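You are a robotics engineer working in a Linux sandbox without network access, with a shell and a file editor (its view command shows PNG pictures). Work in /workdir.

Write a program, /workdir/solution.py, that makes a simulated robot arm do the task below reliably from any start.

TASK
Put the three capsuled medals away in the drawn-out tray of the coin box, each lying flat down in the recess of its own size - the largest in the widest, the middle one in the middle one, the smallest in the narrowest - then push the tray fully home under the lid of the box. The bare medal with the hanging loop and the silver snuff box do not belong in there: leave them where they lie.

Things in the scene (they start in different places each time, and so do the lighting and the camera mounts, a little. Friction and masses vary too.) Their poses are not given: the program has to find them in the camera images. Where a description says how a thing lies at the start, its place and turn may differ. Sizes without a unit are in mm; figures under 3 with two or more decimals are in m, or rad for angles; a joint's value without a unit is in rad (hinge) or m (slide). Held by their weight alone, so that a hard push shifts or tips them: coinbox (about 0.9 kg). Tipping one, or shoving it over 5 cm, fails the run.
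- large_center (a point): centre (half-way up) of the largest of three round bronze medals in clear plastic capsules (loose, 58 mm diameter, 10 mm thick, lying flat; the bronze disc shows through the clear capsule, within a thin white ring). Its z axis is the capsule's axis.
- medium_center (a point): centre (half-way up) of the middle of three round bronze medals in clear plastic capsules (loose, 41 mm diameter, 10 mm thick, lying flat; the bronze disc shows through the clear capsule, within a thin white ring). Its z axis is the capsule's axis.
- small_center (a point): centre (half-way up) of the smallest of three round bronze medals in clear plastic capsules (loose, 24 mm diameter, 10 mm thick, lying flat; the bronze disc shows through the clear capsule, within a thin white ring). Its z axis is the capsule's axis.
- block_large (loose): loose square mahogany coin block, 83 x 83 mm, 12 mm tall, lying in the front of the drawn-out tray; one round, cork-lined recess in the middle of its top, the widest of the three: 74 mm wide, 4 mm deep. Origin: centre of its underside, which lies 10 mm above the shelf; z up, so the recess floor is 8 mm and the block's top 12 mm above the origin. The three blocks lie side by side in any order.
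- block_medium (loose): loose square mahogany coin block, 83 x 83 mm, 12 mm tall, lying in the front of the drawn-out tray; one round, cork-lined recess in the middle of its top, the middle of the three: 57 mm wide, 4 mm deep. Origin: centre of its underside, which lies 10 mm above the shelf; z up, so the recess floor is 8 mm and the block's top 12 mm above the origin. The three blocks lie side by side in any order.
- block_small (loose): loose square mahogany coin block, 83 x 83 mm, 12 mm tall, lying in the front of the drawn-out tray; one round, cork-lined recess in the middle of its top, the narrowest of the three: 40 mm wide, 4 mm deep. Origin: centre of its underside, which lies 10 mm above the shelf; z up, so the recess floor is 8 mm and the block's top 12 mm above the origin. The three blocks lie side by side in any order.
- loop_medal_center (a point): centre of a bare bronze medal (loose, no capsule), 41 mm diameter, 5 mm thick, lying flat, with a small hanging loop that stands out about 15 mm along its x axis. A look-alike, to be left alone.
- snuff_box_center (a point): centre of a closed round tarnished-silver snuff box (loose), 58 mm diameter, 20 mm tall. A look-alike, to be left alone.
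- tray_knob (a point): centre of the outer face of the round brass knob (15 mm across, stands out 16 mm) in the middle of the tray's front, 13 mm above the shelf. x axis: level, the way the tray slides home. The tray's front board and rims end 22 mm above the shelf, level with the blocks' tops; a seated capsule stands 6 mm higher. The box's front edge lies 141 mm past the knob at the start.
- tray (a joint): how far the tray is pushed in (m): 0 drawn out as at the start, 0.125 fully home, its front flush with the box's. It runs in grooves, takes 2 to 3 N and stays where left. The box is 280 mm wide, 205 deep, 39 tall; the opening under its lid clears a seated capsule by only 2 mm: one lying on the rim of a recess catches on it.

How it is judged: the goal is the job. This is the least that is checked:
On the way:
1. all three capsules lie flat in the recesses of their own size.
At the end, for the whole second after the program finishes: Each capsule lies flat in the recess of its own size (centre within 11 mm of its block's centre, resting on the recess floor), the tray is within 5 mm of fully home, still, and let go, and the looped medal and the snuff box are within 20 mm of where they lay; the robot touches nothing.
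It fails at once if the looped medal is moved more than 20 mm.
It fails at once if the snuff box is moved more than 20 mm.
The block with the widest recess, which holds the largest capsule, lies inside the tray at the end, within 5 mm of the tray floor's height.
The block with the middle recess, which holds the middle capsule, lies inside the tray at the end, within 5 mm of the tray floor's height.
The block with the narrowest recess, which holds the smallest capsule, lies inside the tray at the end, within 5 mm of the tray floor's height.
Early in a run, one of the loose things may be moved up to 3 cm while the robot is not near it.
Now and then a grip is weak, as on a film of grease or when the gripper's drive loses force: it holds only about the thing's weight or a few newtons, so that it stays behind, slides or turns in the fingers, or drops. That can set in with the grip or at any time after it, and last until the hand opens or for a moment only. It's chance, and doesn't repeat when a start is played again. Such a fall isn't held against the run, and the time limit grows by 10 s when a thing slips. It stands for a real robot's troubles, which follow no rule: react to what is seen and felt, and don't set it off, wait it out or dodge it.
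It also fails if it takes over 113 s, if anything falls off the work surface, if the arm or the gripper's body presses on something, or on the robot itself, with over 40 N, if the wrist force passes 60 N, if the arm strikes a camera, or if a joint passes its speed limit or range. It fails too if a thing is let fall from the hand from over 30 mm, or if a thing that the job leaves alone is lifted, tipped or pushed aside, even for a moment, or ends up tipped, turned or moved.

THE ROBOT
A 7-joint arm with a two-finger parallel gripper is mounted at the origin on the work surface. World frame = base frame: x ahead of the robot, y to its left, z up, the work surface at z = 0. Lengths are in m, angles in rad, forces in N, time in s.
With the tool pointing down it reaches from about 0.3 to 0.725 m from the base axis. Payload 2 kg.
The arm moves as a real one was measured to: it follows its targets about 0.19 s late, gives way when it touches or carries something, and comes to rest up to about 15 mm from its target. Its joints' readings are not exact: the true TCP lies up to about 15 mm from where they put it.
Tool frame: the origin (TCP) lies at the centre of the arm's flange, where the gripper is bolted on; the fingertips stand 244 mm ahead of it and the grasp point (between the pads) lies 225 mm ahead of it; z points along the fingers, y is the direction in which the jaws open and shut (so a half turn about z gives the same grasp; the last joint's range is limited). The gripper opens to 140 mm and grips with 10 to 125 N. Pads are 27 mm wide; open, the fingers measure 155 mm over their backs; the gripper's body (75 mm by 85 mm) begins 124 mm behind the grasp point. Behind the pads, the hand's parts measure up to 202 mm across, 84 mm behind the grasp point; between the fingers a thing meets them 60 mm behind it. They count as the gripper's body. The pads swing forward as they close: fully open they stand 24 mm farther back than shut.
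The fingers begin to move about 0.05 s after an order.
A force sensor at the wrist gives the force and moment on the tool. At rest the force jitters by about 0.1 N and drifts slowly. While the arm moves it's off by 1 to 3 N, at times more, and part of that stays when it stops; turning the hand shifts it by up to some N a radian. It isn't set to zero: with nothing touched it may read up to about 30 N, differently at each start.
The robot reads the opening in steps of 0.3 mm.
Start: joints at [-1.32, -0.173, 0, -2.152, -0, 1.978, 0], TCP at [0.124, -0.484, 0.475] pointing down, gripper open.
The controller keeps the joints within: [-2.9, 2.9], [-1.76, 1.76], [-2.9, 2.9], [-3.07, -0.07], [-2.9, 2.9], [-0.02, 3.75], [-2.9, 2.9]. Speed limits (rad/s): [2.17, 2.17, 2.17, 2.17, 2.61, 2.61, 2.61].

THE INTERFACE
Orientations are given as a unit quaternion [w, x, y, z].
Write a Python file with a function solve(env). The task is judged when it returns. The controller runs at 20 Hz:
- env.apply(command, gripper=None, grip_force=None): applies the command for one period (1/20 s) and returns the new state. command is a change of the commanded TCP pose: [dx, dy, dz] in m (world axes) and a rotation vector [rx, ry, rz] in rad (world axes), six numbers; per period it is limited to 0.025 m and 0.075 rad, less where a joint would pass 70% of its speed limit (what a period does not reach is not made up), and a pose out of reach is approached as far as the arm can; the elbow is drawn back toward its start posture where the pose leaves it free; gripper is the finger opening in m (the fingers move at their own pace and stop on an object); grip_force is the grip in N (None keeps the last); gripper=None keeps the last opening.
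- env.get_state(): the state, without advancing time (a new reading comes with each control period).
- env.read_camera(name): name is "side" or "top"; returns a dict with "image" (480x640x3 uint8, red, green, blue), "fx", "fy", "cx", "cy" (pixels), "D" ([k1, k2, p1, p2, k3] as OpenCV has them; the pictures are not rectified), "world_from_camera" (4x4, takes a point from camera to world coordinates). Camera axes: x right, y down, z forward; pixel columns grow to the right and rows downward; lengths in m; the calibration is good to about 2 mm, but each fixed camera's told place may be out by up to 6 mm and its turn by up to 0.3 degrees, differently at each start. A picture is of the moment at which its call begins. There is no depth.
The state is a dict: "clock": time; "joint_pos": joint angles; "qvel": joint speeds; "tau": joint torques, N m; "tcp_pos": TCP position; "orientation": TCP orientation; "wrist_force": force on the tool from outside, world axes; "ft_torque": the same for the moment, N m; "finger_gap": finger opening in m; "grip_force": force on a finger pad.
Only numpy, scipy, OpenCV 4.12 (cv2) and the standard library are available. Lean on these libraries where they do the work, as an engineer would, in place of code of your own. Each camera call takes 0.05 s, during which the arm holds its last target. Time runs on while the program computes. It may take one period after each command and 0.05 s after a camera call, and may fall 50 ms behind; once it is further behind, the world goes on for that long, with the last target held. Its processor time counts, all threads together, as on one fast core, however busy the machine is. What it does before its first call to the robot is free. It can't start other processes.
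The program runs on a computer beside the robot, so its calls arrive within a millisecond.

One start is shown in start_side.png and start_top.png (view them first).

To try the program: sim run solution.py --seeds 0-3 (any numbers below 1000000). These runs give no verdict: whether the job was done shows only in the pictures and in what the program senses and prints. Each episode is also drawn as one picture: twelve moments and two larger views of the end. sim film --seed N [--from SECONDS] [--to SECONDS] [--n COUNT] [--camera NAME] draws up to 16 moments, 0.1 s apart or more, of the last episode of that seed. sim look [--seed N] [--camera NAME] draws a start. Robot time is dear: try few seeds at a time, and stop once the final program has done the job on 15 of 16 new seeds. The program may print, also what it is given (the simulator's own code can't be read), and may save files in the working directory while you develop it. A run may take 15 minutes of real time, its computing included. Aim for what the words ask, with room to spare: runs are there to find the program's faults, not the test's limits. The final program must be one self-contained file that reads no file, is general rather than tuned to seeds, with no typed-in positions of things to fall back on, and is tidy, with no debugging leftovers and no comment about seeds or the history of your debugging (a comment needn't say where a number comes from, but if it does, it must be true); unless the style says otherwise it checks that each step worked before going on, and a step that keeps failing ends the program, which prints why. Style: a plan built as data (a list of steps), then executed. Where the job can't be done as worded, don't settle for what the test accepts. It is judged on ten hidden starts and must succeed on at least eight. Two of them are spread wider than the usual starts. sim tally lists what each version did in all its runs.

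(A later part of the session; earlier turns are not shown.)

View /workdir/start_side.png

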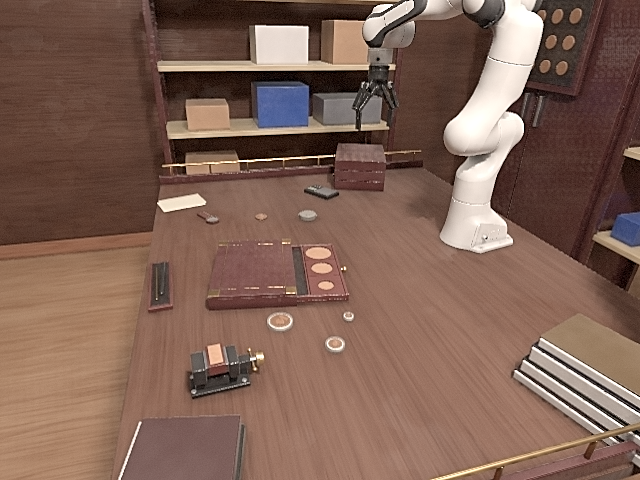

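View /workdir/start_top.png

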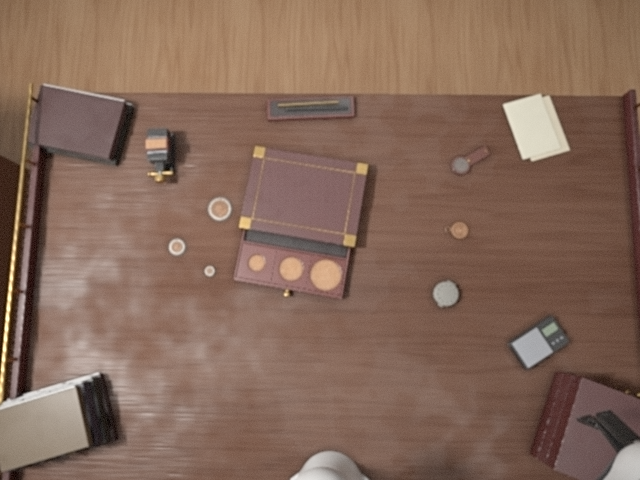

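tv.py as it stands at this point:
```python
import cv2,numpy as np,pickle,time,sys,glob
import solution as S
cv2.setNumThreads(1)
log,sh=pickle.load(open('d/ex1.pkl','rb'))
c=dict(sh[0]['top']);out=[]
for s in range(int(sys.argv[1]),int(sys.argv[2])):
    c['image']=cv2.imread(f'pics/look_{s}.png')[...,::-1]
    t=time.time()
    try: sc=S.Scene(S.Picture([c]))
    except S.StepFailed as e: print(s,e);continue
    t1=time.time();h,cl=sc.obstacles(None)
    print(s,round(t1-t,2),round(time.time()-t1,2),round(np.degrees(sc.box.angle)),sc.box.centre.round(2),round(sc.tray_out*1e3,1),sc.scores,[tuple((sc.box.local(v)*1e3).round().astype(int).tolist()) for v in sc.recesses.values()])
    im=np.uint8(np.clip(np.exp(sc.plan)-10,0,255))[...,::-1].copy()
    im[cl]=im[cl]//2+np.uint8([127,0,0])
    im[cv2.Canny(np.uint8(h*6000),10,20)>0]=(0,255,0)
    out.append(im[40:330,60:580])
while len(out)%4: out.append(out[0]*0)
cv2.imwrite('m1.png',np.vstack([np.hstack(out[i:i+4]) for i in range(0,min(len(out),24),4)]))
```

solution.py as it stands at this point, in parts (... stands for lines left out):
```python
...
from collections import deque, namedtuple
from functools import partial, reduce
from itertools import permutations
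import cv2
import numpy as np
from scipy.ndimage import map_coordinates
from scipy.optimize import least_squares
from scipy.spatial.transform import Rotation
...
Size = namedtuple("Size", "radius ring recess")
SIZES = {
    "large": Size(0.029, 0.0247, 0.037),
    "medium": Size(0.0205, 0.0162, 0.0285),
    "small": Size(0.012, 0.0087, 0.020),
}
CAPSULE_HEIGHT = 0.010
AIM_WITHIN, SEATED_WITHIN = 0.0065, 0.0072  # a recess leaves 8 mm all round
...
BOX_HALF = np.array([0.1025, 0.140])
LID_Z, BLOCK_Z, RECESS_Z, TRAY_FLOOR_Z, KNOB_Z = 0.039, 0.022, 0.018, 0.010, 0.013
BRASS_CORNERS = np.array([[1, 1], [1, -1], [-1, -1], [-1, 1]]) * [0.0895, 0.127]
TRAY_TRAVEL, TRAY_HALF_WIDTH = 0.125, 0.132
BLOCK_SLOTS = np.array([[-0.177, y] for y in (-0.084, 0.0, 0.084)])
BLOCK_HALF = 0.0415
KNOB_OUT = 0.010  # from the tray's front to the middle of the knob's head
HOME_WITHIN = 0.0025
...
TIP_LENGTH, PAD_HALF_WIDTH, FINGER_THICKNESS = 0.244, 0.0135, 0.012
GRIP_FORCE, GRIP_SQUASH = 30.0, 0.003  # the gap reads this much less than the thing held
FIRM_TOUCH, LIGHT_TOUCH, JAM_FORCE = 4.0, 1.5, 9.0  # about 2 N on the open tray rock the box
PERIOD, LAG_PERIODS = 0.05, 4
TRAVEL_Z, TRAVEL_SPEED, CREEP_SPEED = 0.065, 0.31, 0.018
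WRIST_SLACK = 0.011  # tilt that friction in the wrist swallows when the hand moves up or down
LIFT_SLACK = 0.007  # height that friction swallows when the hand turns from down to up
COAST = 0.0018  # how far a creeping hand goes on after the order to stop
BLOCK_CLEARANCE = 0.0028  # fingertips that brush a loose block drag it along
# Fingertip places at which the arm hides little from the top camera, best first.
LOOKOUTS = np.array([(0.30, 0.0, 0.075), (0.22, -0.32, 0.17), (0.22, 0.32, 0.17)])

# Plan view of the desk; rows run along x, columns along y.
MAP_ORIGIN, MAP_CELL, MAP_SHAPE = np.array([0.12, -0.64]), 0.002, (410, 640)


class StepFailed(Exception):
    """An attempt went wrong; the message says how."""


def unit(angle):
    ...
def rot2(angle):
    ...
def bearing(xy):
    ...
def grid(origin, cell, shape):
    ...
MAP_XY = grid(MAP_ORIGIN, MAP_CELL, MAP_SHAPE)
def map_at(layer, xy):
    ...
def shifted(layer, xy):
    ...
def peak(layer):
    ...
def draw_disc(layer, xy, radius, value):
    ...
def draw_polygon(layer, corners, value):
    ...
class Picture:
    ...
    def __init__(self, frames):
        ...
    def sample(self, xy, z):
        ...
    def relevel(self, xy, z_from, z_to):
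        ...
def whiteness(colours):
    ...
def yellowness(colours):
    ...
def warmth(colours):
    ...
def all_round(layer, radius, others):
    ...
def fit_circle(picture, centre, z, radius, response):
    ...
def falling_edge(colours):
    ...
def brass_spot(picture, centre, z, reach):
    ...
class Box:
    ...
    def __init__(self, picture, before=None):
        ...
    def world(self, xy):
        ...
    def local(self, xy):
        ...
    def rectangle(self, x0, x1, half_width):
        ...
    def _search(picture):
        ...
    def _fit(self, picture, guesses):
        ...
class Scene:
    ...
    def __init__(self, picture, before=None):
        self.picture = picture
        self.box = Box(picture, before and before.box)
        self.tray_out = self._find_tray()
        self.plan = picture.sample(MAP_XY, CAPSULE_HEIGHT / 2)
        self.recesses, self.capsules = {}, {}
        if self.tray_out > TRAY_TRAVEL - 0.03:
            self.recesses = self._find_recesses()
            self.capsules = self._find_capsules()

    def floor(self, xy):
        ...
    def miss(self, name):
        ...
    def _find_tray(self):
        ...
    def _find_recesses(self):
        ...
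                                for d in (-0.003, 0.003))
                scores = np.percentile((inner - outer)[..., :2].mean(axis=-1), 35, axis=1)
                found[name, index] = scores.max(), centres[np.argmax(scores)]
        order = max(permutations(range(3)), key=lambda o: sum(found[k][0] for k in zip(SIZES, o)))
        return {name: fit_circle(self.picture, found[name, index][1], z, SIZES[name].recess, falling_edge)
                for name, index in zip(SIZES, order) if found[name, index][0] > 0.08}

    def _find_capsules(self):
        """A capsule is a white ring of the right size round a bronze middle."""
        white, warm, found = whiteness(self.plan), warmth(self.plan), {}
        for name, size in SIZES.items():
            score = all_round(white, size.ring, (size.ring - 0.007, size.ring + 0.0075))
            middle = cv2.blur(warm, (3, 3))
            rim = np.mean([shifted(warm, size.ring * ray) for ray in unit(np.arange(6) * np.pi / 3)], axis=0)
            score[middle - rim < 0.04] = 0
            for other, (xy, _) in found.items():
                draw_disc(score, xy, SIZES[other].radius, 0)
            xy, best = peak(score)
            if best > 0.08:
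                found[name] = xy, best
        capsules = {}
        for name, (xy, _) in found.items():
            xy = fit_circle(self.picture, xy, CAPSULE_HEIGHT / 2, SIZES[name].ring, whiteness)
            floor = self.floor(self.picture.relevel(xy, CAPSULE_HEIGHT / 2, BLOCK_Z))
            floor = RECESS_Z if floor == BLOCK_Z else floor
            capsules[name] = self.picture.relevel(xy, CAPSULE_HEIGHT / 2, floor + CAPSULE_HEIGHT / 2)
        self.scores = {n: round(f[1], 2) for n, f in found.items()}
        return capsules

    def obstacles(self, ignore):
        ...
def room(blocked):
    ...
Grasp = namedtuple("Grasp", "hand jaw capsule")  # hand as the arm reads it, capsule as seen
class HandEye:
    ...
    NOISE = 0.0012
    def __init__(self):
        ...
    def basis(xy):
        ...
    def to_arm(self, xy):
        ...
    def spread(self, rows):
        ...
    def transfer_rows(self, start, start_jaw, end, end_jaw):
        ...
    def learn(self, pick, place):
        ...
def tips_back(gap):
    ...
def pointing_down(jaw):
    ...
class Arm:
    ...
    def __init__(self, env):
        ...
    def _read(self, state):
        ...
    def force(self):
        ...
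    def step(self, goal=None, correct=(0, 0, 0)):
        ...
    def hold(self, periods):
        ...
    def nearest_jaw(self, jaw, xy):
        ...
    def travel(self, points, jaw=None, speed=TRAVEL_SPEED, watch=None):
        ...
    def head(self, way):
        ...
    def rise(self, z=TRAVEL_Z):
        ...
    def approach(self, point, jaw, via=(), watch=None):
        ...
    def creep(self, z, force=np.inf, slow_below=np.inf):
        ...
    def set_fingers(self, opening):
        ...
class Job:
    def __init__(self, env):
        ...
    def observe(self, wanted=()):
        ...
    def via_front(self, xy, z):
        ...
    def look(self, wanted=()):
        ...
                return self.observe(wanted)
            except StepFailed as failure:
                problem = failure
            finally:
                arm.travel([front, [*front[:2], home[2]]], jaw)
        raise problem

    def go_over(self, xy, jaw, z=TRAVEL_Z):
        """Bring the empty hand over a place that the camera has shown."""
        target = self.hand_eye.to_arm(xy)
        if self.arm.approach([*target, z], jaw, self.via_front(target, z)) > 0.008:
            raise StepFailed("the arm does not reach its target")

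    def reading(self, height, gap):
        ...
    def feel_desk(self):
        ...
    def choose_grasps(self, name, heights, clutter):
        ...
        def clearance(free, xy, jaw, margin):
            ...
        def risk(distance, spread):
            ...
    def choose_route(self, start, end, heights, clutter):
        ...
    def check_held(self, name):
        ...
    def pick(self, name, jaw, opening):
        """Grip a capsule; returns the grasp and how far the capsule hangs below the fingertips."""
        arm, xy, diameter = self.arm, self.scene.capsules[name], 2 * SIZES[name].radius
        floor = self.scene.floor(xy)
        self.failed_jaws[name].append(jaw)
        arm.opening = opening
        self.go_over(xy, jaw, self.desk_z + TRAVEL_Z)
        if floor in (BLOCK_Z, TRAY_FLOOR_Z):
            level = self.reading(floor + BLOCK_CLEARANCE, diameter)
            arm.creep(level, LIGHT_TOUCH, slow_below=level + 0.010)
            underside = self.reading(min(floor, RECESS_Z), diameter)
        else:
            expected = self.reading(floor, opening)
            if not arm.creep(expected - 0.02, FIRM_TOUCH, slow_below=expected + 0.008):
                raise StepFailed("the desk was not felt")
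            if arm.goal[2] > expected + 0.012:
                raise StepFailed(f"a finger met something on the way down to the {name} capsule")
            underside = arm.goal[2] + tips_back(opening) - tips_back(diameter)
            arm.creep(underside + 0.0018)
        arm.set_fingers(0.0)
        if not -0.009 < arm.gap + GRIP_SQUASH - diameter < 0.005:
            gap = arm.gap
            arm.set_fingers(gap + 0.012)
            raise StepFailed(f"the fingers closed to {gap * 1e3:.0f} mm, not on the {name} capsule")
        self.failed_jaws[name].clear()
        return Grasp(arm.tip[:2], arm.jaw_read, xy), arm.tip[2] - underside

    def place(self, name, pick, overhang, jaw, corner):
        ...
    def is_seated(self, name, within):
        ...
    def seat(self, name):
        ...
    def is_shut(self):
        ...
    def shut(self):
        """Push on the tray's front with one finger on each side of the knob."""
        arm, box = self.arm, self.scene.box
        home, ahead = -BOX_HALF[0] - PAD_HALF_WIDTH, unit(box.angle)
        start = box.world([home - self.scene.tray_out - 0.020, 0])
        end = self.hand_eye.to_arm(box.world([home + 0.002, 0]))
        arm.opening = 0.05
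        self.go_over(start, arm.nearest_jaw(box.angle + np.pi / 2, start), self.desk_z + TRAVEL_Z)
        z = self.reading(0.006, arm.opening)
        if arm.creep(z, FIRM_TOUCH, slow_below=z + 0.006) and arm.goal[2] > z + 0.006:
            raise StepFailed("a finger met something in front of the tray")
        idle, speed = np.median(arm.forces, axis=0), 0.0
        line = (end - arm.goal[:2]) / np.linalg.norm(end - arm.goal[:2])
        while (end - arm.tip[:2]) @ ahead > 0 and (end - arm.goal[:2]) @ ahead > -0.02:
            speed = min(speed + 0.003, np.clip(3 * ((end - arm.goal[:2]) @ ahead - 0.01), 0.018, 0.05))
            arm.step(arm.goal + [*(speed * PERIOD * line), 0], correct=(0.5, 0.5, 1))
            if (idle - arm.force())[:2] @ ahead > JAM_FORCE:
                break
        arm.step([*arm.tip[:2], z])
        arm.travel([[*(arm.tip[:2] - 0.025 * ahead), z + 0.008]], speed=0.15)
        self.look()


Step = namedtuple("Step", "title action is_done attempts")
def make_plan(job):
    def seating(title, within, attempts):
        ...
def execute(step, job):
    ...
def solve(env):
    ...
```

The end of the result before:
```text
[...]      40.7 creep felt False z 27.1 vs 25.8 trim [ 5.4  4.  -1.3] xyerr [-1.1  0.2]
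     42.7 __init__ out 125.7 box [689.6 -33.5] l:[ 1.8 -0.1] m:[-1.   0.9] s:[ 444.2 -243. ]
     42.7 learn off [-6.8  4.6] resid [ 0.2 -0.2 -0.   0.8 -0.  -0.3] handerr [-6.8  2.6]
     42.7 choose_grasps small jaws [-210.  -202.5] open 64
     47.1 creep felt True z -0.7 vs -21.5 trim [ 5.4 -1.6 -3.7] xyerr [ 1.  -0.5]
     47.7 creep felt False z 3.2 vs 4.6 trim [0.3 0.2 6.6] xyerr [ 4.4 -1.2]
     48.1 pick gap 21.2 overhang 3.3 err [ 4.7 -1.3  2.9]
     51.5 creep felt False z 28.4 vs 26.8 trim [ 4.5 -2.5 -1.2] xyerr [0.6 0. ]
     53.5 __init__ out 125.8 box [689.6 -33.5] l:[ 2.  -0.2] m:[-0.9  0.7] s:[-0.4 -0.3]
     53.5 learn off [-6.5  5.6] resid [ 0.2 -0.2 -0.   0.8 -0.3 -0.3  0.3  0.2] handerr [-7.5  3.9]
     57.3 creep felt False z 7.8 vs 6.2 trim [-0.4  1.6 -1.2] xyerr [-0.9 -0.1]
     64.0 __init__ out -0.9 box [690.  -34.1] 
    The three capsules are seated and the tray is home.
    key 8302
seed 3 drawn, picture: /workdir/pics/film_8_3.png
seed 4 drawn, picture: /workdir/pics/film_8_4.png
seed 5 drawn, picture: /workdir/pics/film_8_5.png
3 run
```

```bash
cd /workdir; python3 - <<'E'
s=open('solution.py').read()
def rep(a,b):
    global s
    assert s.count(a)==1,a
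    s=s.replace(a,b)
rep("np.array([0.12, -0.64]), 0.002, (410, 640)","np.array([0.10, -0.70]), 0.002, (450, 700)")
rep("        self.scores = {n: round(f[1], 2) for n, f in found.items()}\n","")
rep('''        self.go_over(xy, jaw, self.desk_z + TRAVEL_Z)
        if floor in (BLOCK_Z, TRAY_FLOOR_Z):
''','''        if floor in (BLOCK_Z, TRAY_FLOOR_Z):
            self.go_over(xy, jaw)
''')
rep('''            expected = self.reading(floor, opening)
''','''            self.go_over(xy - LIFT_DRIFT * unit(bearing(xy)), jaw)
            expected = self.reading(floor, opening)
''')
rep("COAST =","LIFT_DRIFT = 0.003  # how far the fingertips slide outward as they do so\nCOAST =")
rep("def go_over(self, xy, jaw, z=TRAVEL_Z):","def go_over(self, xy, jaw):")
rep("target = self.hand_eye.to_arm(xy)\n        if self.arm","target, z = self.hand_eye.to_arm(xy), self.desk_z + TRAVEL_Z\n        if self.arm")
rep(", start), self.desk_z + TRAVEL_Z)",", start))")
open('solution.py','w').write(s)
E
seq 41 200 | xargs -P4 -I{} sim look --seed {} --camera top >/dev/null
cat > tv2.py <<'E'
import cv2,numpy as np,pickle,sys,glob
import solution as S
cv2.setNumThreads(1);np.set_printoptions(precision=2,suppress=True,linewidth=200)
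rec=[];pk=S.peak
def peak(l):
    xy,b=pk(l)
    if sys._getframe(1).f_code.co_name=='_find_capsules':
        m=l.copy();S.draw_disc(m,xy,.02,0);rec.append((b,m.max()))
    return xy,b
S.peak=peak
con=[];bs=S.brass_spot
def b2(*a):
    r=bs(*a);con.append(r[1]);return r
S.brass_spot=b2
def run(tag,c):
    rec.clear();con.clear()
    try: sc=S.Scene(S.Picture([c]))
    except S.StepFailed as e: print(tag,e,np.array(con));return
    if not rec: return
    r=np.array(rec)
    if r[:,0].min()<.17 or r[:,1].max()>.05 or len(sc.recesses)<3 or min(con[:4])<22 or con[-1]<14 or abs(sc.tray_out-.126)>.007:print(tag,r.ravel(),len(sc.recesses),np.array(con),round(sc.tray_out,3))
    return sc
if sys.argv[1]=='look':
    log,sh=pickle.load(open('d/ex1.pkl','rb'));c=dict(sh[0]['top']);A=[]
    for s in range(1,201):
        c['image']=cv2.imread(f'pics/look_{s}.png')[...,::-1];sc=run(s,c)
        if sc:
            R=[np.linalg.norm(v) for v in sc.capsules.values()];A.append([s,*sc.box.centre,sc.box.angle,min(R),max(R),min(v[0] for v in sc.capsules.values()),np.linalg.norm(sc.box.world([-.265,0]))])
    A=np.array(A);print(A.min(0),A.max(0),A[A.argmin(0),0],A[A.argmax(0),0],sep='\n')
else:
    for f in glob.glob('d/r_*.pkl'):
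        for i,p in enumerate(pickle.load(open(f,'rb'))[1]):run((f,i),p)
E
python3 tv2.py look; python3 tv2.py runs
```

```text
1 [0.37 0.   0.35 0.   0.25 0.05] 3 [38.22 38.18 39.98 39.83 16.2 ] 0.125
3 [0.29 0.   0.37 0.   0.3  0.05] 3 [43.25 33.77 35.49 42.61 13.26] 0.127
4 [0.43 0.   0.34 0.03 0.3  0.03] 3 [34.8  36.63 42.29 37.19 10.79] 0.124
5 [0.43 0.   0.34 0.   0.3  0.07] 3 [43.77 41.3  41.97 42.58 16.57] 0.128
6 [0.34 0.   0.4  0.01 0.27 0.02] 3 [38.6  30.67 33.38 36.26  9.72] 0.129
7 [0.29 0.   0.34 0.   0.33 0.05] 3 [19.29 53.   47.15 50.57 16.45] 0.129
8 [0.29 0.   0.41 0.   0.31 0.06] 3 [42.67 40.5  41.64 43.55 13.97] 0.129
10 [0.35 0.   0.39 0.   0.27 0.06] 3 [41.21 40.59 43.61 42.21 17.48] 0.126
11 [0.39 0.   0.41 0.03 0.31 0.07] 3 [42.27 39.25 39.59 42.88 14.89] 0.124
12 [0.25 0.   0.39 0.04 0.16 0.06] 3 [33.44 41.43 43.49 38.79 16.44] 0.126
13 [0.27 0.   0.4  0.04 0.32 0.08] 3 [37.08 33.94 38.82 41.89 17.08] 0.128
14 [0.44 0.   0.36 0.05 0.31 0.02] 3 [48.47 52.26 52.45 47.68 17.53] 0.129
20 [0.38 0.   0.37 0.01 0.37 0.03] 3 [43.08 37.94 35.51 40.58 13.66] 0.128
21 [0.27 0.   0.34 0.04 0.27 0.  ] 3 [36.33 38.86 38.92 48.12 12.94] 0.128
23 [0.35 0.   0.41 0.01 0.28 0.06] 3 [50.63 18.42 60.45 52.81 14.76] 0.125
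25 [0.27 0.   0.34 0.   0.24 0.06] 3 [42.13 34.8  50.43 47.16 14.55] 0.124
26 [0.36 0.   0.45 0.03 0.32 0.05] 3 [38.13 32.25 36.46 40.88 12.11] 0.126
27 [0.39 0.   0.39 0.   0.28 0.06] 3 [54.49 49.82 44.55 48.66 15.08] 0.125
28 [0.32 0.   0.34 0.03 0.25 0.07] 3 [39.87 51.76 46.81 42.9  13.53] 0.126
31 [0.42 0.   0.5  0.   0.29 0.05] 3 [37.87 43.3  41.3  36.49 13.03] 0.126
32 [0.38 0.   0.22 0.04 0.14 0.04] 3 [36.73 35.47 34.78 41.68 15.86] 0.13
33 [0.35 0.   0.43 0.   0.28 0.03] 3 [38.19 36.   39.29 41.05 15.33] 0.133
34 [0.38 0.   0.35 0.04 0.25 0.06] 3 [33.23 43.15 44.87 39.62 12.02] 0.123
36 [0.32 0.   0.37 0.   0.32 0.03] 3 [46.09 41.8  45.71 43.28 12.49] 0.129
37 [0.43 0.   0.41 0.   0.21 0.06] 3 [28.26 36.58 34.25 31.48 14.3 ] 0.13
38 [0.38 0.   0.33 0.03 0.27 0.07] 3 [35.1  45.39 47.66 38.8  15.1 ] 0.127
40 [0.36 0.   0.35 0.   0.29 0.07] 3 [33.44 40.47 41.36 38.47 16.08] 0.127
41 [0.38 0.   0.45 0.02 0.28 0.04] 3 [44.77 32.07 44.62 43.27 13.76] 0.13
42 [0.34 0.   0.28 0.02 0.28 0.04] 3 [43.63 46.05 46.39 41.37 12.59] 0.128
43 [0.44 0.   0.44 0.   0.13 0.  ] 3 [42.48 34.44 33.82 41.9  13.68] 0.127
46 [0.38 0.   0.48 0.   0.25 0.04] 3 [39.84 36.95 37.   41.26 13.83] 0.127
50 [0.29 0.   0.42 0.   0.28 0.03] 3 [36.33 37.48 43.62 40.58 13.42] 0.133
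51 [0.35 0.   0.34 0.03 0.27 0.05] 3 [37.63 37.67 44.52 40.49 19.51] 0.126
52 [0.44 0.   0.32 0.02 0.28 0.05] 3 [43.17 35.24 39.02 44.78 19.04] 0.128
53 [0.44 0.   0.47 0.04 0.15 0.01] 3 [37.5  37.17 44.87 43.3  17.15] 0.13
54 [0.37 0.   0.41 0.   0.26 0.01] 3 [41.47 35.33 34.51 39.17 12.85] 0.128
55 [0.38 0.   0.36 0.02 0.33 0.06] 3 [42.63 41.13 43.57 45.58 17.02] 0.126
56 [0.32 0.   0.44 0.   0.35 0.05] 3 [41.76 40.39 45.33 43.64 17.64] 0.126
57 [0.36 0.   0.33 0.01 0.31 0.04] 3 [38.44 36.37 41.08 39.7  13.05] 0.129
58 [0.34 0.   0.46 0.02 0.31 0.05] 3 [38.5  37.19 36.03 36.11 12.76] 0.125
61 [0.4  0.   0.36 0.   0.39 0.02] 3 [41.76 38.51 36.46 46.11 10.94] 0.126
62 [0.32 0.   0.36 0.   0.26 0.02] 3 [42.04 37.1  37.78 43.04 11.58] 0.126
64 [0.29 0.   0.43 0.   0.31 0.02] 3 [36.88 32.17 35.85 36.49 12.24] 0.133
66 [0.35 0.   0.45 0.   0.3  0.03] 3 [42.01 39.04 43.   44.48 13.3 ] 0.13
68 [0.36 0.   0.36 0.   0.29 0.06] 3 [42.37 37.51 42.35 46.04 17.2 ] 0.129
69 [0.27 0.   0.39 0.   0.23 0.07] 3 [41.07 33.58 39.47 39.41 16.23] 0.126
70 [0.44 0.   0.29 0.02 0.37 0.05] 3 [45.75 37.48 39.75 44.59 15.36] 0.128
71 [0.2  0.   0.43 0.   0.16 0.  ] 3 [37.55 34.35 30.53 33.23 11.46] 0.128
75 [0.35 0.   0.33 0.01 0.23 0.03] 3 [44.27 45.67 50.38 45.34 12.03] 0.124
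76 the coin box is not to be seen [41.2  38.09 40.8  43.63]
77 [0.35 0.   0.39 0.02 0.13 0.06] 3 [40.31 40.52 38.46 45.88 15.58] 0.125
79 [0.38 0.   0.42 0.02 0.2  0.02] 3 [35.12 47.47 40.92 36.17 12.98] 0.13
80 [0.37 0.   0.41 0.   0.26 0.06] 3 [44.34 41.69 48.53 41.95 13.89] 0.127
83 [0.36 0.   0.39 0.04 0.32 0.04] 3 [27.85 33.13 39.89 32.93 10.4 ] 0.128
84 [0.22 0.   0.42 0.02 0.29 0.04] 3 [39.48 52.9  50.35 43.2  12.27] 0.125
85 [0.34 0.   0.41 0.02 0.23 0.04] 3 [49.8  32.69 50.23 48.11 13.34] 0.124
89 [0.32 0.   0.32 0.   0.21 0.02] 3 [30.7  34.57 41.39 35.27 11.14] 0.126
92 [0.41 0.   0.34 0.   0.21 0.06] 3 [39.99 38.17 38.94 40.25 17.87] 0.127
93 [0.38 0.   0.34 0.   0.37 0.  ] 3 [39.51 30.39 33.52 37.91 12.84] 0.124
96 [0.16 0.   0.44 0.   0.31 0.06] 3 [40.6  39.94 40.35 44.62 20.12] 0.127
97 [0.16 0.   0.33 0.03 0.32 0.07] 3 [33.08 35.52 44.56 40.65 14.55] 0.126
98 [0.36 0.   0.43 0.   0.24 0.07] 3 [32.98 31.77 35.01 35.6  15.4 ] 0.131
100 [0.4  0.   0.36 0.03 0.31 0.08] 3 [36.77 40.37 46.95 44.54 18.27] 0.128
101 [0.36 0.   0.42 0.   0.24 0.01] 3 [43.36 37.32 39.74 44.99 14.94] 0.133
102 [0.26 0.   0.19 0.   0.27 0.03] 3 [38.91 40.79 47.43 46.1  13.29] 0.123
104 [0.42 0.   0.5  0.   0.28 0.05] 3 [44.5  42.04 44.65 46.1  17.73] 0.13
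107 [0.33 0.   0.43 0.02 0.26 0.04] 3 [38.44 36.75 39.67 38.21 13.91] 0.125
110 [0.43 0.   0.43 0.   0.21 0.06] 3 [38.83 39.36 47.45 43.22 15.56] 0.127
111 [0.33 0.   0.42 0.01 0.33 0.07] 3 [42.12 37.7  43.08 44.69 13.56] 0.126
112 [0.38 0.   0.41 0.   0.28 0.05] 3 [38.2  43.44 40.04 43.63 15.36] 0.129
114 [0.41 0.   0.38 0.   0.37 0.02] 3 [36.59 37.94 35.09 32.33 14.37] 0.133
115 [0.41 0.   0.42 0.   0.31 0.05] 3 [49.6  28.25 47.81 45.81 15.95] 0.132
116 [0.32 0.   0.38 0.   0.22 0.01] 3 [31.02 34.53 32.49 36.11 12.91] 0.134
119 [0.38 0.   0.43 0.   0.34 0.01] 3 [38.4  39.29 40.14 41.55 13.76] 0.131
120 [0.42 0.   0.36 0.   0.34 0.07] 3 [40.2  43.81 41.08 38.35 15.89] 0.126
121 [0.42 0.   0.41 0.   0.32 0.04] 3 [46.6  42.74 37.96 39.   11.73] 0.127
122 [0.24 0.   0.42 0.   0.28 0.06] 3 [48.35 35.71 36.69 47.46 14.14] 0.124
124 [0.35 0.   0.42 0.05 0.18 0.06] 3 [42.17 36.74 42.85 44.99 18.12] 0.131
125 [0.38 0.   0.44 0.   0.27 0.06] 3 [35.66 37.52 36.08 38.78 15.34] 0.13
126 [0.33 0.   0.43 0.   0.25 0.06] 3 [50.72 46.83 52.4  49.13 13.83] 0.126
127 [0.37 0.   0.39 0.03 0.3  0.03] 3 [22.9  51.18 47.29 56.63 13.78] 0.127
132 [0.04 0.   0.25 0.05 0.23 0.05] 3 [47.85 37.87 40.28 50.1  15.43] 0.127
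136 [0.32 0.   0.41 0.   0.28 0.03] 3 [35.31 34.05 38.51 39.81 11.93] 0.132
138 [0.38 0.   0.27 0.02 0.3  0.01] 3 [33.41 29.76 34.88 34.05 13.94] 0.125
139 [0.36 0.   0.44 0.   0.32 0.06] 3 [49.92 42.58 41.69 46.04 14.59] 0.125
140 [0.39 0.   0.45 0.   0.24 0.02] 3 [51.21 36.85 38.22 46.78 13.43] 0.131
141 [0.27 0.   0.39 0.   0.29 0.05] 3 [33.08 39.68 38.61 35.87 12.46] 0.131
142 [0.37 0.   0.28 0.   0.24 0.06] 3 [33.71 39.88 39.93 37.25 18.42] 0.133
143 [0.31 0.   0.46 0.   0.2  0.01] 3 [35.06 37.31 43.07 40.24 16.64] 0.133
144 [0.4  0.   0.41 0.02 0.3  0.01] 3 [38.22 37.15 37.75 40.59 10.01] 0.128
149 [0.37 0.   0.27 0.05 0.27 0.06] 3 [35.09 40.47 48.24 40.99 15.17] 0.126
150 [0.32 0.   0.41 0.   0.26 0.02] 3 [36.13 32.18 35.09 38.77 12.97] 0.131
151 [0.21 0.   0.42 0.02 0.19 0.08] 3 [39.72 41.07 37.69 42.   16.59] 0.124
152 [0.38 0.   0.41 0.02 0.23 0.03] 3 [57.48 20.51 57.65 52.64 17.23] 0.127
153 [0.42 0.   0.44 0.01 0.3  0.04] 3 [36.68 39.63 42.82 41.21 12.22] 0.126
156 [0.43 0.   0.2  0.04 0.25 0.07] 3 [44.52 43.79 51.29 47.46 17.25] 0.124
158 [0.19 0.   0.31 0.   0.27 0.05] 3 [35.53 37.08 39.94 39.11 15.21] 0.128
159 [0.37 0.   0.44 0.   0.28 0.07] 3 [38.48 53.79 46.83 39.77 14.56] 0.124
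160 [0.24 0.   0.29 0.04 0.2  0.06] 3 [36.24 43.3  44.87 39.21 14.77] 0.128
165 [0.33 0.   0.32 0.03 0.27 0.07] 3 [39.7  33.6  39.84 39.06 15.59] 0.128
166 [0.39 0.   0.43 0.   0.27 0.04] 3 [41.33 47.78 41.43 43.01 11.72] 0.127
167 [0.29 0.   0.37 0.04 0.12 0.03] 3 [40.21 36.35 42.85 45.7  17.67] 0.126
168 [0.39 0.   0.39 0.   0.37 0.07] 3 [33.16 41.66 48.37 37.13 12.66] 0.126
170 [0.32 0.   0.47 0.03 0.23 0.05] 3 [34.12 40.74 42.89 41.54 13.42] 0.127
171 [0.24 0.   0.37 0.04 0.23 0.05] 3 [32.68 33.   34.06 37.7  13.22] 0.129
174 [0.27 0.   0.37 0.   0.17 0.05] 3 [46.49 36.87 35.86 47.04 16.23] 0.128
177 [0.16 0.   0.36 0.03 0.28 0.06] 3 [41.69 34.87 37.51 40.06 16.54] 0.125
178 [0.24 0.   0.34 0.03 0.25 0.06] 3 [43.96 42.65 49.96 45.11 17.98] 0.123
179 [0.34 0.   0.41 0.01 0.28 0.05] 3 [40.39 42.01 44.3  43.7  16.21] 0.124
182 [0.39 0.   0.48 0.01 0.32 0.04] 3 [41.03 46.59 54.72 45.27 13.79] 0.128
183 [0.35 0.   0.32 0.   0.11 0.08] 3 [34.46 37.81 42.53 36.47 18.54] 0.125
184 [0.33 0.   0.34 0.   0.3  0.03] 3 [45.95 20.68 54.75 43.73 14.17] 0.126
189 [0.38 0.   0.43 0.   0.22 0.03] 3 [47.06 39.07 50.58 49.71 16.45] 0.134
193 [0.26 0.   0.2  0.03 0.08 0.01] 3 [38.77 50.29 49.67 40.59 14.87] 0.124
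195 [0.46 0.   0.29 0.   0.22 0.06] 3 [32.45 32.38 35.43 39.17 13.67] 0.127
196 [0.3  0.   0.44 0.04 0.33 0.05] 3 [38.84 39.76 39.99 41.82 16.88] 0.125
197 [0.35 0.   0.36 0.   0.28 0.04] 3 [37.95 41.98 41.42 36.99 10.61] 0.127
199 [0.34 0.   0.34 0.   0.1  0.03] 3 [38.68 36.5  42.52 43.91 15.28] 0.132
200 [0.31 0.   0.4  0.   0.35 0.01] 3 [38.61 43.62 38.93 40.84 12.45] 0.127
[ 1.    0.61 -0.18 -0.72  0.4   0.55  0.3   0.39]
[200.     0.79   0.15   0.55   0.67   0.75   0.56   0.55]
[  1. 135. 193. 193. 176.  11. 161.  74.]
[200. 101. 154. 115. 186.  42. 163. 101.]
('d/r_9405.pkl', 0) [0.39 0.   0.35 0.02 0.31 0.03] 3 [35.55 36.01 41.64 36.95 10.29] 0.125
('d/r_9405.pkl', 1) [0.38 0.   0.35 0.03 0.35 0.03] 3 [35.27 39.06 43.13 35.55  7.71] 0.124
('d/r_9405.pkl', 2) [0.39 0.   0.35 0.03 0.32 0.04] 3 [35.69 39.02 42.14 35.96  7.79] 0.124
('d/r_9405.pkl', 3) [0.26 0.   0.36 0.03 0.32 0.03] 3 [35.36 39.05 42.48 35.68  7.38] 0.124
('d/r_9405.pkl', 4) [0.27 0.   0.32 0.02 0.34 0.03] 3 [35.38 38.97 42.42 34.9   9.4 ] 0.125
('d/r_9405.pkl', 5) [0.26 0.   0.3  0.03 0.31 0.03] 3 [35.62 39.51 41.61 35.53  7.84] 0.125
('d/r_8302.pkl', 0) [0.42 0.   0.33 0.   0.31 0.06] 3 [45.94 41.41 42.24 43.79 16.97] 0.126
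('d/r_8302.pkl', 1) [0.42 0.   0.34 0.04 0.31 0.07] 3 [46.37 41.95 42.91 43.96 17.07] 0.126
('d/r_8302.pkl', 2) [0.17 0.   0.33 0.   0.32 0.06] 3 [45.97 41.57 42.73 43.97 16.85] 0.126
('d/r_8302.pkl', 3) [0.21 0.01 0.33 0.04 0.32 0.07] 3 [46.14 42.08 42.51 43.93 17.07] 0.126
('d/r_8302.pkl', 4) [0.21 0.   0.16 0.   0.33 0.06] 3 [46.19 41.66 42.7  44.01 16.54] 0.126
('d/r_8302.pkl', 5) [0.21 0.   0.16 0.   0.12 0.06] 3 [45.85 41.76 42.61 44.09 16.64] 0.126
('d/r_2808.pkl', 1) [0.32 0.   0.36 0.02 0.3  0.05] 3 [43.61 33.49 35.38 42.71 14.35] 0.125
('d/r_2808.pkl', 5) [0.29 0.   0.32 0.02 0.19 0.05] 3 [43.63 33.41 35.02 43.19 14.03] 0.125
('d/r_9778.pkl', 4) [0.25 0.   0.26 0.01 0.12 0.02] 3 [39.54 37.16 36.01 39.55 19.31] 0.125
('d/r_7417.pkl', 0) [0.37 0.   0.35 0.   0.32 0.06] 3 [38.57 38.27 38.16 40.08 13.83] 0.125
('d/r_7417.pkl', 1) [0.13 0.   0.34 0.   0.37 0.05] 3 [37.92 38.01 39.62 39.93 15.45] 0.125
('d/r_7417.pkl', 2) [0.16 0.   0.35 0.   0.32 0.06] 3 [37.94 38.29 39.81 40.47 15.61] 0.125
('d/r_7417.pkl', 3) [0.16 0.   0.17 0.   0.35 0.06] 3 [38.42 38.41 39.36 40.07 15.7 ] 0.125
('d/r_7417.pkl', 4) [0.15 0.   0.19 0.   0.09 0.05] 3 [38.2  38.59 38.45 40.2  14.79] 0.122
```

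```bash
cd /workdir; python3 - <<'E'
import cv2,numpy as np,pickle
I=[cv2.resize(cv2.imread(f'pics/look_{s}.png')[110:370,80:560],None,fx=2,fy=2,interpolation=cv2.INTER_CUBIC) for s in (132,193,183,199,167,43,96,77)]
cv2.imwrite('m1.png',np.vstack([np.hstack(I[i:i+2]) for i in range(0,8,2)]))
E
```

View /workdir/m1.png

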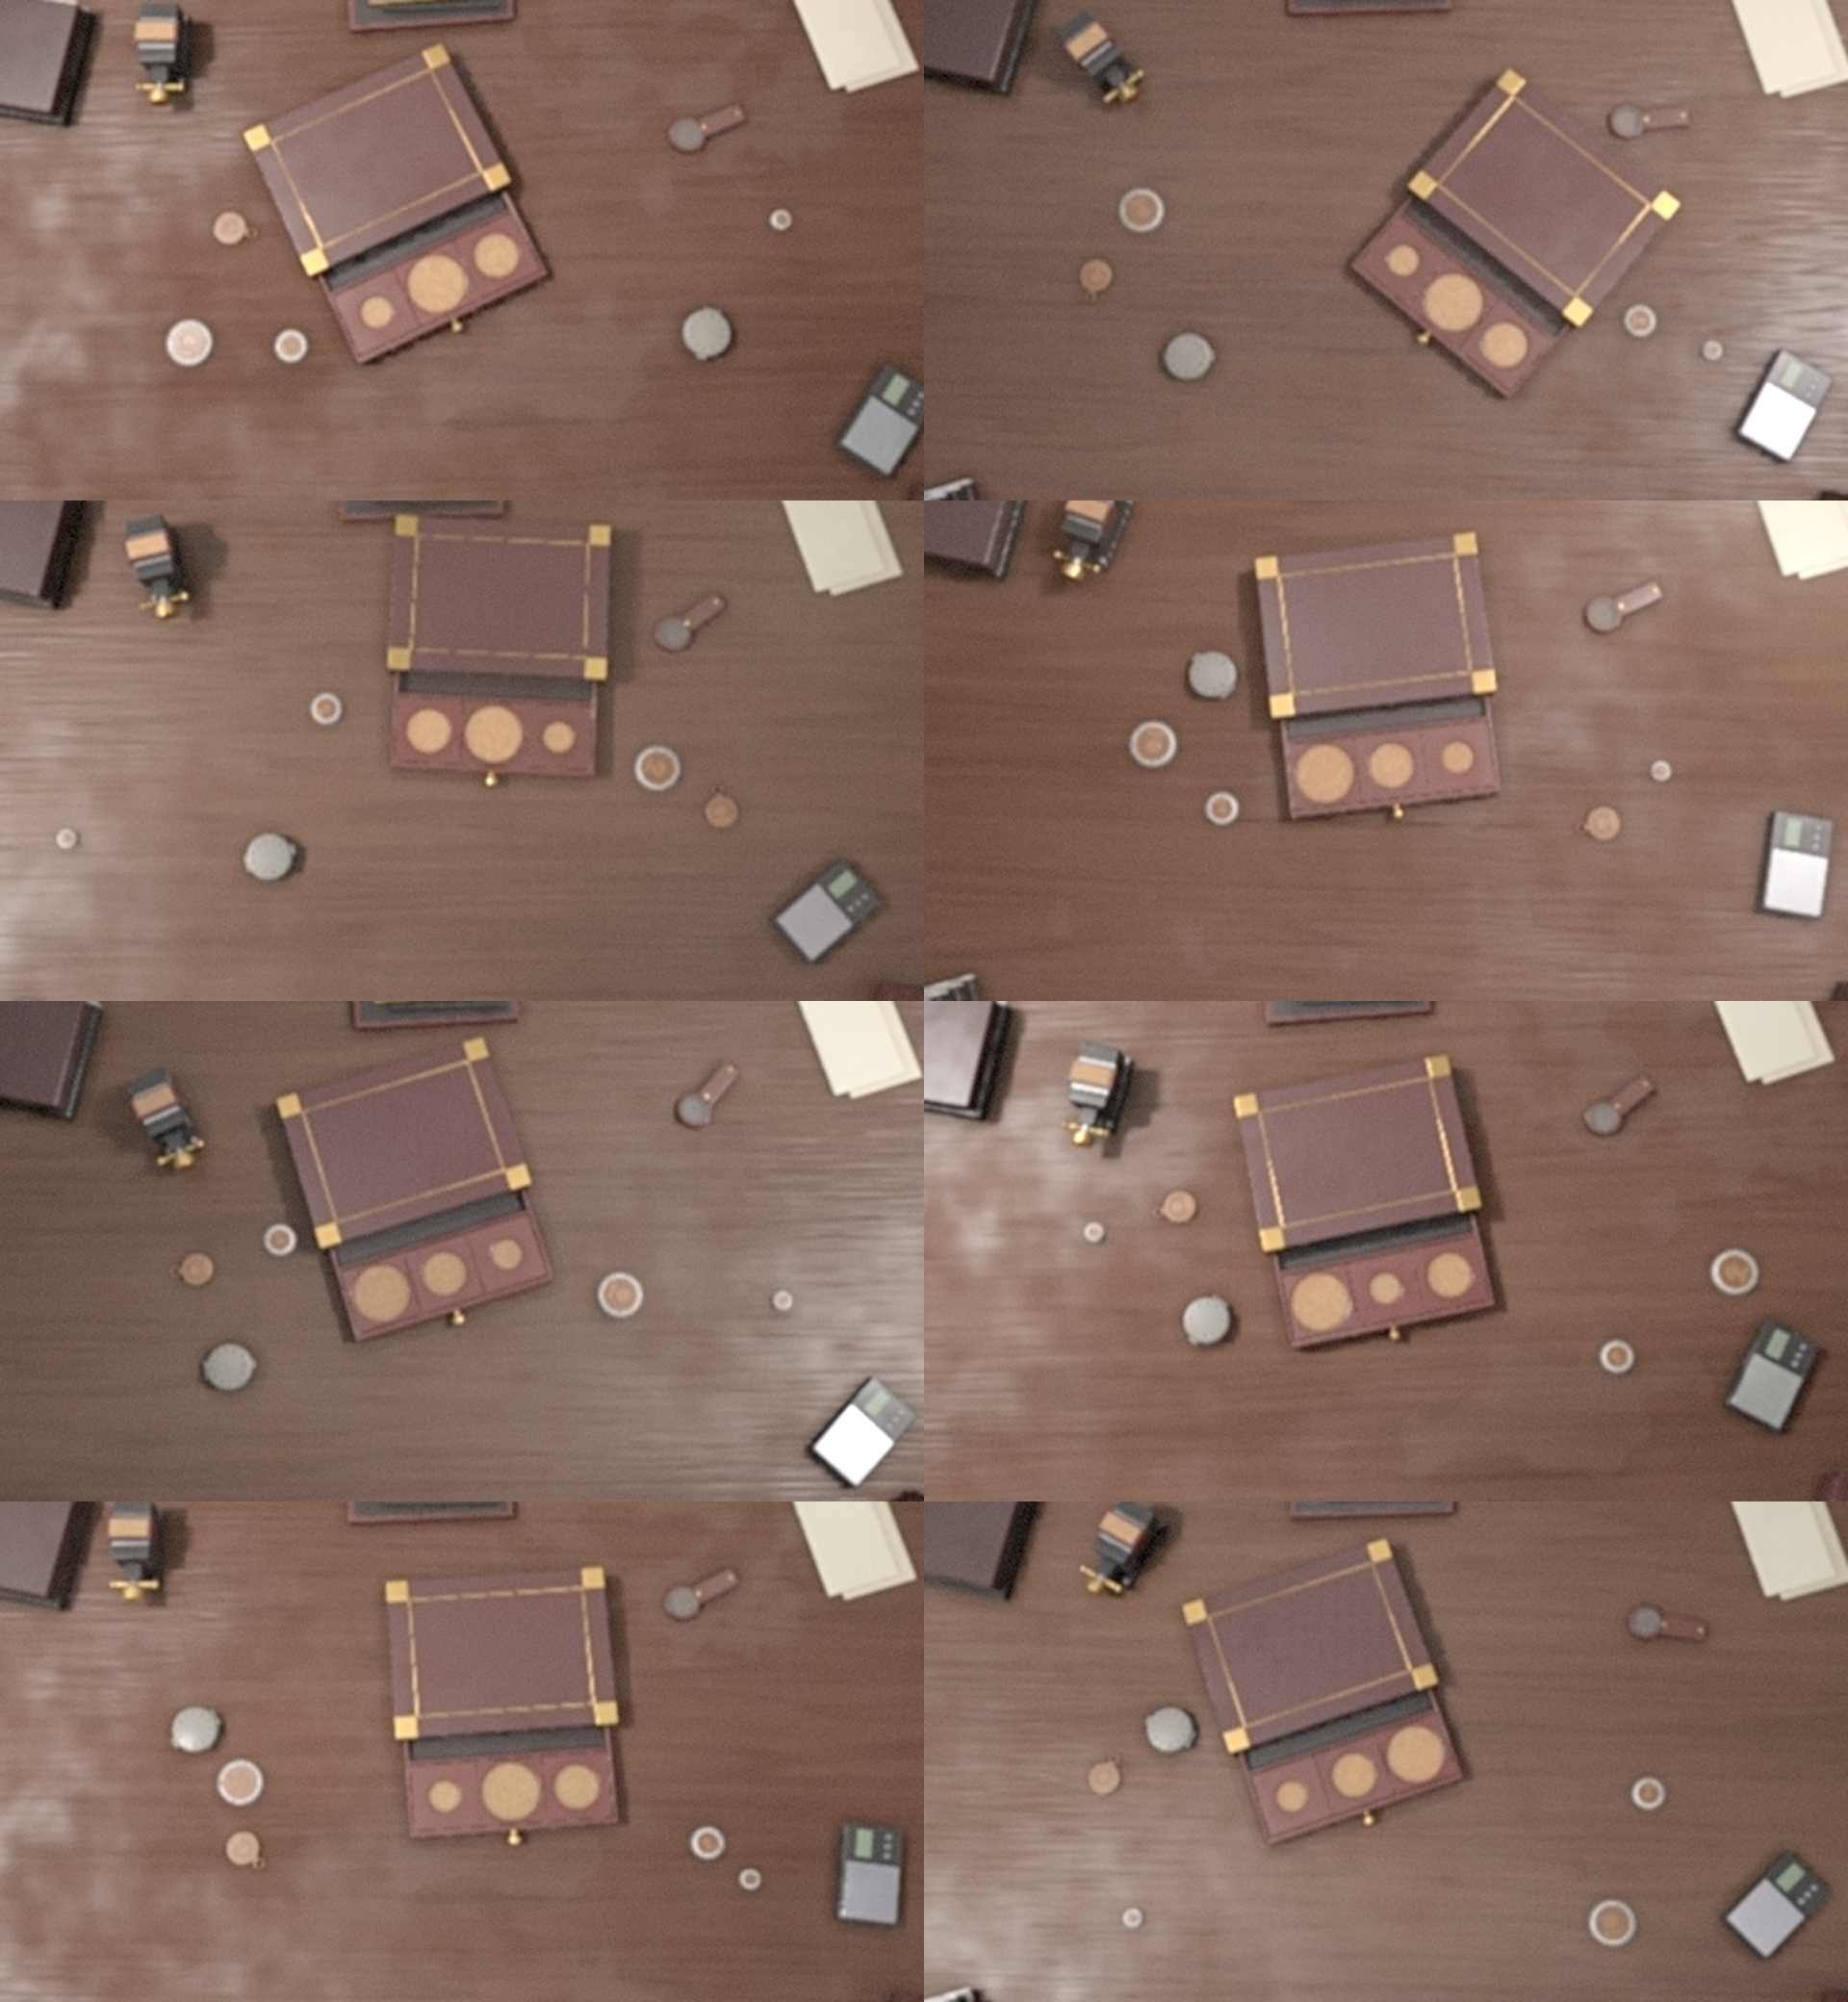

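```bash
cd /workdir; cat > tv3.py <<'E'
import cv2,numpy as np,pickle,sys,glob
import solution as S
from multiprocessing import Pool
cv2.setNumThreads(1)
c0=dict(pickle.load(open('d/ex1.pkl','rb'))[1][0]['top'])
items=[(s,dict(c0,image=cv2.imread(f'pics/look_{s}.png')[...,::-1])) for s in range(1,201) if s not in(76,132)]
for f in glob.glob('d/r_*.pkl'): items+=[((f[4:8],i),p) for i,p in enumerate(pickle.load(open(f,'rb'))[1][:-1])]
def work(it):
    tag,c=it;sc=S.Scene(S.Picture([c]));white,warm=S.whiteness(sc.plan),S.warmth(sc.plan);out=[]
    for k,(n,z) in enumerate(S.SIZES.items()):
        if n not in sc.capsules: continue
        o=S.all_round(white,z.ring,[z.ring+.0075]);ib=S.all_round(white,z.ring,[z.ring-.008]);iw=S.all_round(-warm,z.ring,[z.ring-.008])
        rays=S.unit(np.arange(12)*np.pi/6);ring=lambda L,r:np.mean([S.shifted(L,r*q) for q in rays],axis=0)
        ri=max(z.ring-.009,.002)
        F=np.dstack([o,ib,iw,ring(white,z.ring)-ring(white,ri),ring(warm,ri)-ring(warm,z.ring),ring(warm,z.ring),ring(warm,ri)])
        o=o.copy()
        for _ in range(25):
            xy,b=S.peak(o)
            if b<.04:break
            i,j=np.round((xy-S.MAP_ORIGIN)/S.MAP_CELL).astype(int);S.draw_disc(o,xy,.012,0)
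            out.append((tag,k,np.linalg.norm(xy-sc.capsules[n])<.009,xy,F[i,j]))
    return out
pickle.dump(sum(Pool(4).map(work,items),[]),open('d/feat.pkl','wb'))
E
python3 tv3.py; cat > tv4.py <<'E'
import pickle,numpy as np
np.set_printoptions(precision=3,suppress=True,linewidth=200)
D=pickle.load(open('d/feat.pkl','rb'));K=np.array([d[1] for d in D]);Y=np.array([d[2] for d in D]);F=np.array([d[4] for d in D]);X=np.array([d[3] for d in D])
for k in range(3):
    m=(K==k)&Y;print(k,m.sum());print(np.percentile(F[m],[0,2,50,100],axis=0))
    s=np.cbrt(F[:,0]*np.maximum(F[:,3],0)*np.maximum(F[:,4],0))
    s[np.linalg.norm(X,axis=1)>.8]=0
    for mm,sg in((m,1),((K==k)&~Y,-1)):
        for i in np.where(mm)[0][np.argsort(sg*s[mm])[:6]]:print('  ',sg,D[i][0],round(s[i],3),X[i],F[i])
E
python3 tv4.py
```

```text
0 226
[[0.126 0.163 0.095 0.202 0.12  0.115 0.249]
 [0.183 0.202 0.111 0.246 0.136 0.122 0.265]
 [0.479 0.38  0.21  0.456 0.241 0.147 0.392]
 [0.693 0.509 0.268 0.585 0.305 0.218 0.469]]
   1 177 0.184 [0.348 0.378] [0.257 0.169 0.099 0.202 0.12  0.129 0.249]
   1 ('7417', 1) 0.225 [ 0.5   -0.012] [0.126 0.336 0.147 0.437 0.208 0.203 0.411]
   1 ('7417', 4) 0.227 [ 0.524 -0.018] [0.149 0.332 0.159 0.425 0.186 0.218 0.404]
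   1 97 0.228 [ 0.44  -0.212] [0.442 0.164 0.095 0.222 0.121 0.134 0.255]
   1 ('7417', 3) 0.23 [ 0.52 -0.02] [0.155 0.342 0.155 0.423 0.186 0.216 0.403]
   1 ('7417', 2) 0.233 [ 0.52 -0.02] [0.158 0.348 0.154 0.426 0.187 0.218 0.405]
   -1 77 0.123 [0.234 0.57 ] [ 0.058  0.119 -0.028  0.621  0.052  0.079  0.131]
   -1 106 0.068 [ 0.496 -0.074] [ 0.352 -0.01   0.042  0.017  0.053  0.383  0.436]
   -1 65 0.068 [0.538 0.03 ] [ 0.309 -0.002  0.035  0.023  0.045  0.389  0.434]
   -1 ('2808', 5) 0.065 [ 0.612 -0.132] [ 0.041 -0.087  0.029  0.076  0.089  0.251  0.34 ]
   -1 47 0.064 [0.528 0.042] [ 0.272 -0.018  0.044  0.018  0.054  0.419  0.474]
   -1 45 0.062 [0.548 0.042] [ 0.371 -0.022  0.031  0.014  0.045  0.415  0.46 ]
1 226
[[0.16  0.19  0.098 0.236 0.124 0.109 0.251]
 [0.254 0.224 0.125 0.263 0.143 0.113 0.267]
 [0.513 0.402 0.209 0.462 0.241 0.137 0.384]
 [0.757 0.538 0.268 0.577 0.296 0.209 0.44 ]]
   1 ('7417', 3) 0.229 [ 0.538 -0.104] [0.173 0.351 0.131 0.411 0.169 0.209 0.379]
   1 32 0.237 [0.53  0.386] [0.387 0.235 0.117 0.259 0.133 0.129 0.261]
   1 15 0.241 [ 0.498 -0.396] [0.477 0.19  0.098 0.236 0.124 0.126 0.251]
   1 102 0.245 [ 0.538 -0.246] [0.456 0.208 0.107 0.258 0.126 0.127 0.253]
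   1 ('8302', 4) 0.247 [0.536 0.054] [0.16  0.421 0.177 0.465 0.203 0.185 0.388]
   1 ('8302', 5) 0.252 [0.536 0.054] [0.164 0.433 0.18  0.471 0.206 0.185 0.391]
   -1 117 0.14 [ 0.206 -0.544] [ 0.128 -0.091 -0.056  0.199  0.107  0.56   0.667]
   -1 156 0.11 [ 0.494 -0.324] [0.461 0.033 0.025 0.068 0.042 0.258 0.301]
   -1 169 0.108 [ 0.182 -0.524] [ 0.093 -0.051 -0.025  0.187  0.073  0.483  0.556]
   -1 13 0.108 [0.412 0.298] [0.359 0.042 0.036 0.072 0.049 0.262 0.31 ]
   -1 194 0.105 [ 0.212 -0.558] [0.09  0.036 0.022 0.161 0.079 0.49  0.569]
   -1 53 0.105 [0.622 0.276] [0.273 0.028 0.047 0.065 0.065 0.347 0.411]
2 225
[[0.092 0.065 0.05  0.114 0.055 0.114 0.173]
 [0.266 0.131 0.065 0.165 0.069 0.132 0.212]
 [0.468 0.262 0.122 0.327 0.13  0.165 0.296]
 [0.751 0.441 0.168 0.494 0.17  0.261 0.354]]
   1 ('7417', 4) 0.128 [0.506 0.064] [0.092 0.23  0.065 0.277 0.083 0.261 0.344]
   1 167 0.135 [ 0.482 -0.388] [0.314 0.099 0.058 0.132 0.059 0.115 0.175]
   1 199 0.142 [ 0.522 -0.332] [0.455 0.065 0.05  0.114 0.055 0.159 0.214]
   1 183 0.145 [0.45  0.536] [0.282 0.092 0.069 0.148 0.073 0.141 0.214]
   1 53 0.146 [ 0.49  -0.324] [0.3   0.13  0.066 0.15  0.069 0.14  0.209]
   1 ('8302', 5) 0.147 [ 0.496 -0.022] [0.116 0.238 0.072 0.31  0.089 0.22  0.309]
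   -1 52 0.131 [ 0.128 -0.498] [ 0.063 -0.036 -0.037  0.303  0.117  0.539  0.655]
   -1 169 0.108 [ 0.168 -0.518] [0.055 0.124 0.048 0.238 0.097 0.514 0.611]
   -1 97 0.102 [ 0.77  -0.182] [0.112 0.081 0.073 0.109 0.087 0.52  0.606]
   -1 168 0.102 [ 0.718 -0.31 ] [0.148 0.068 0.061 0.094 0.076 0.494 0.57 ]
   -1 69 0.102 [0.698 0.28 ] [0.164 0.074 0.064 0.085 0.076 0.509 0.585]
   -1 61 0.1 [ 0.762 -0.168] [0.079 0.05  0.059 0.131 0.096 0.515 0.612]
```

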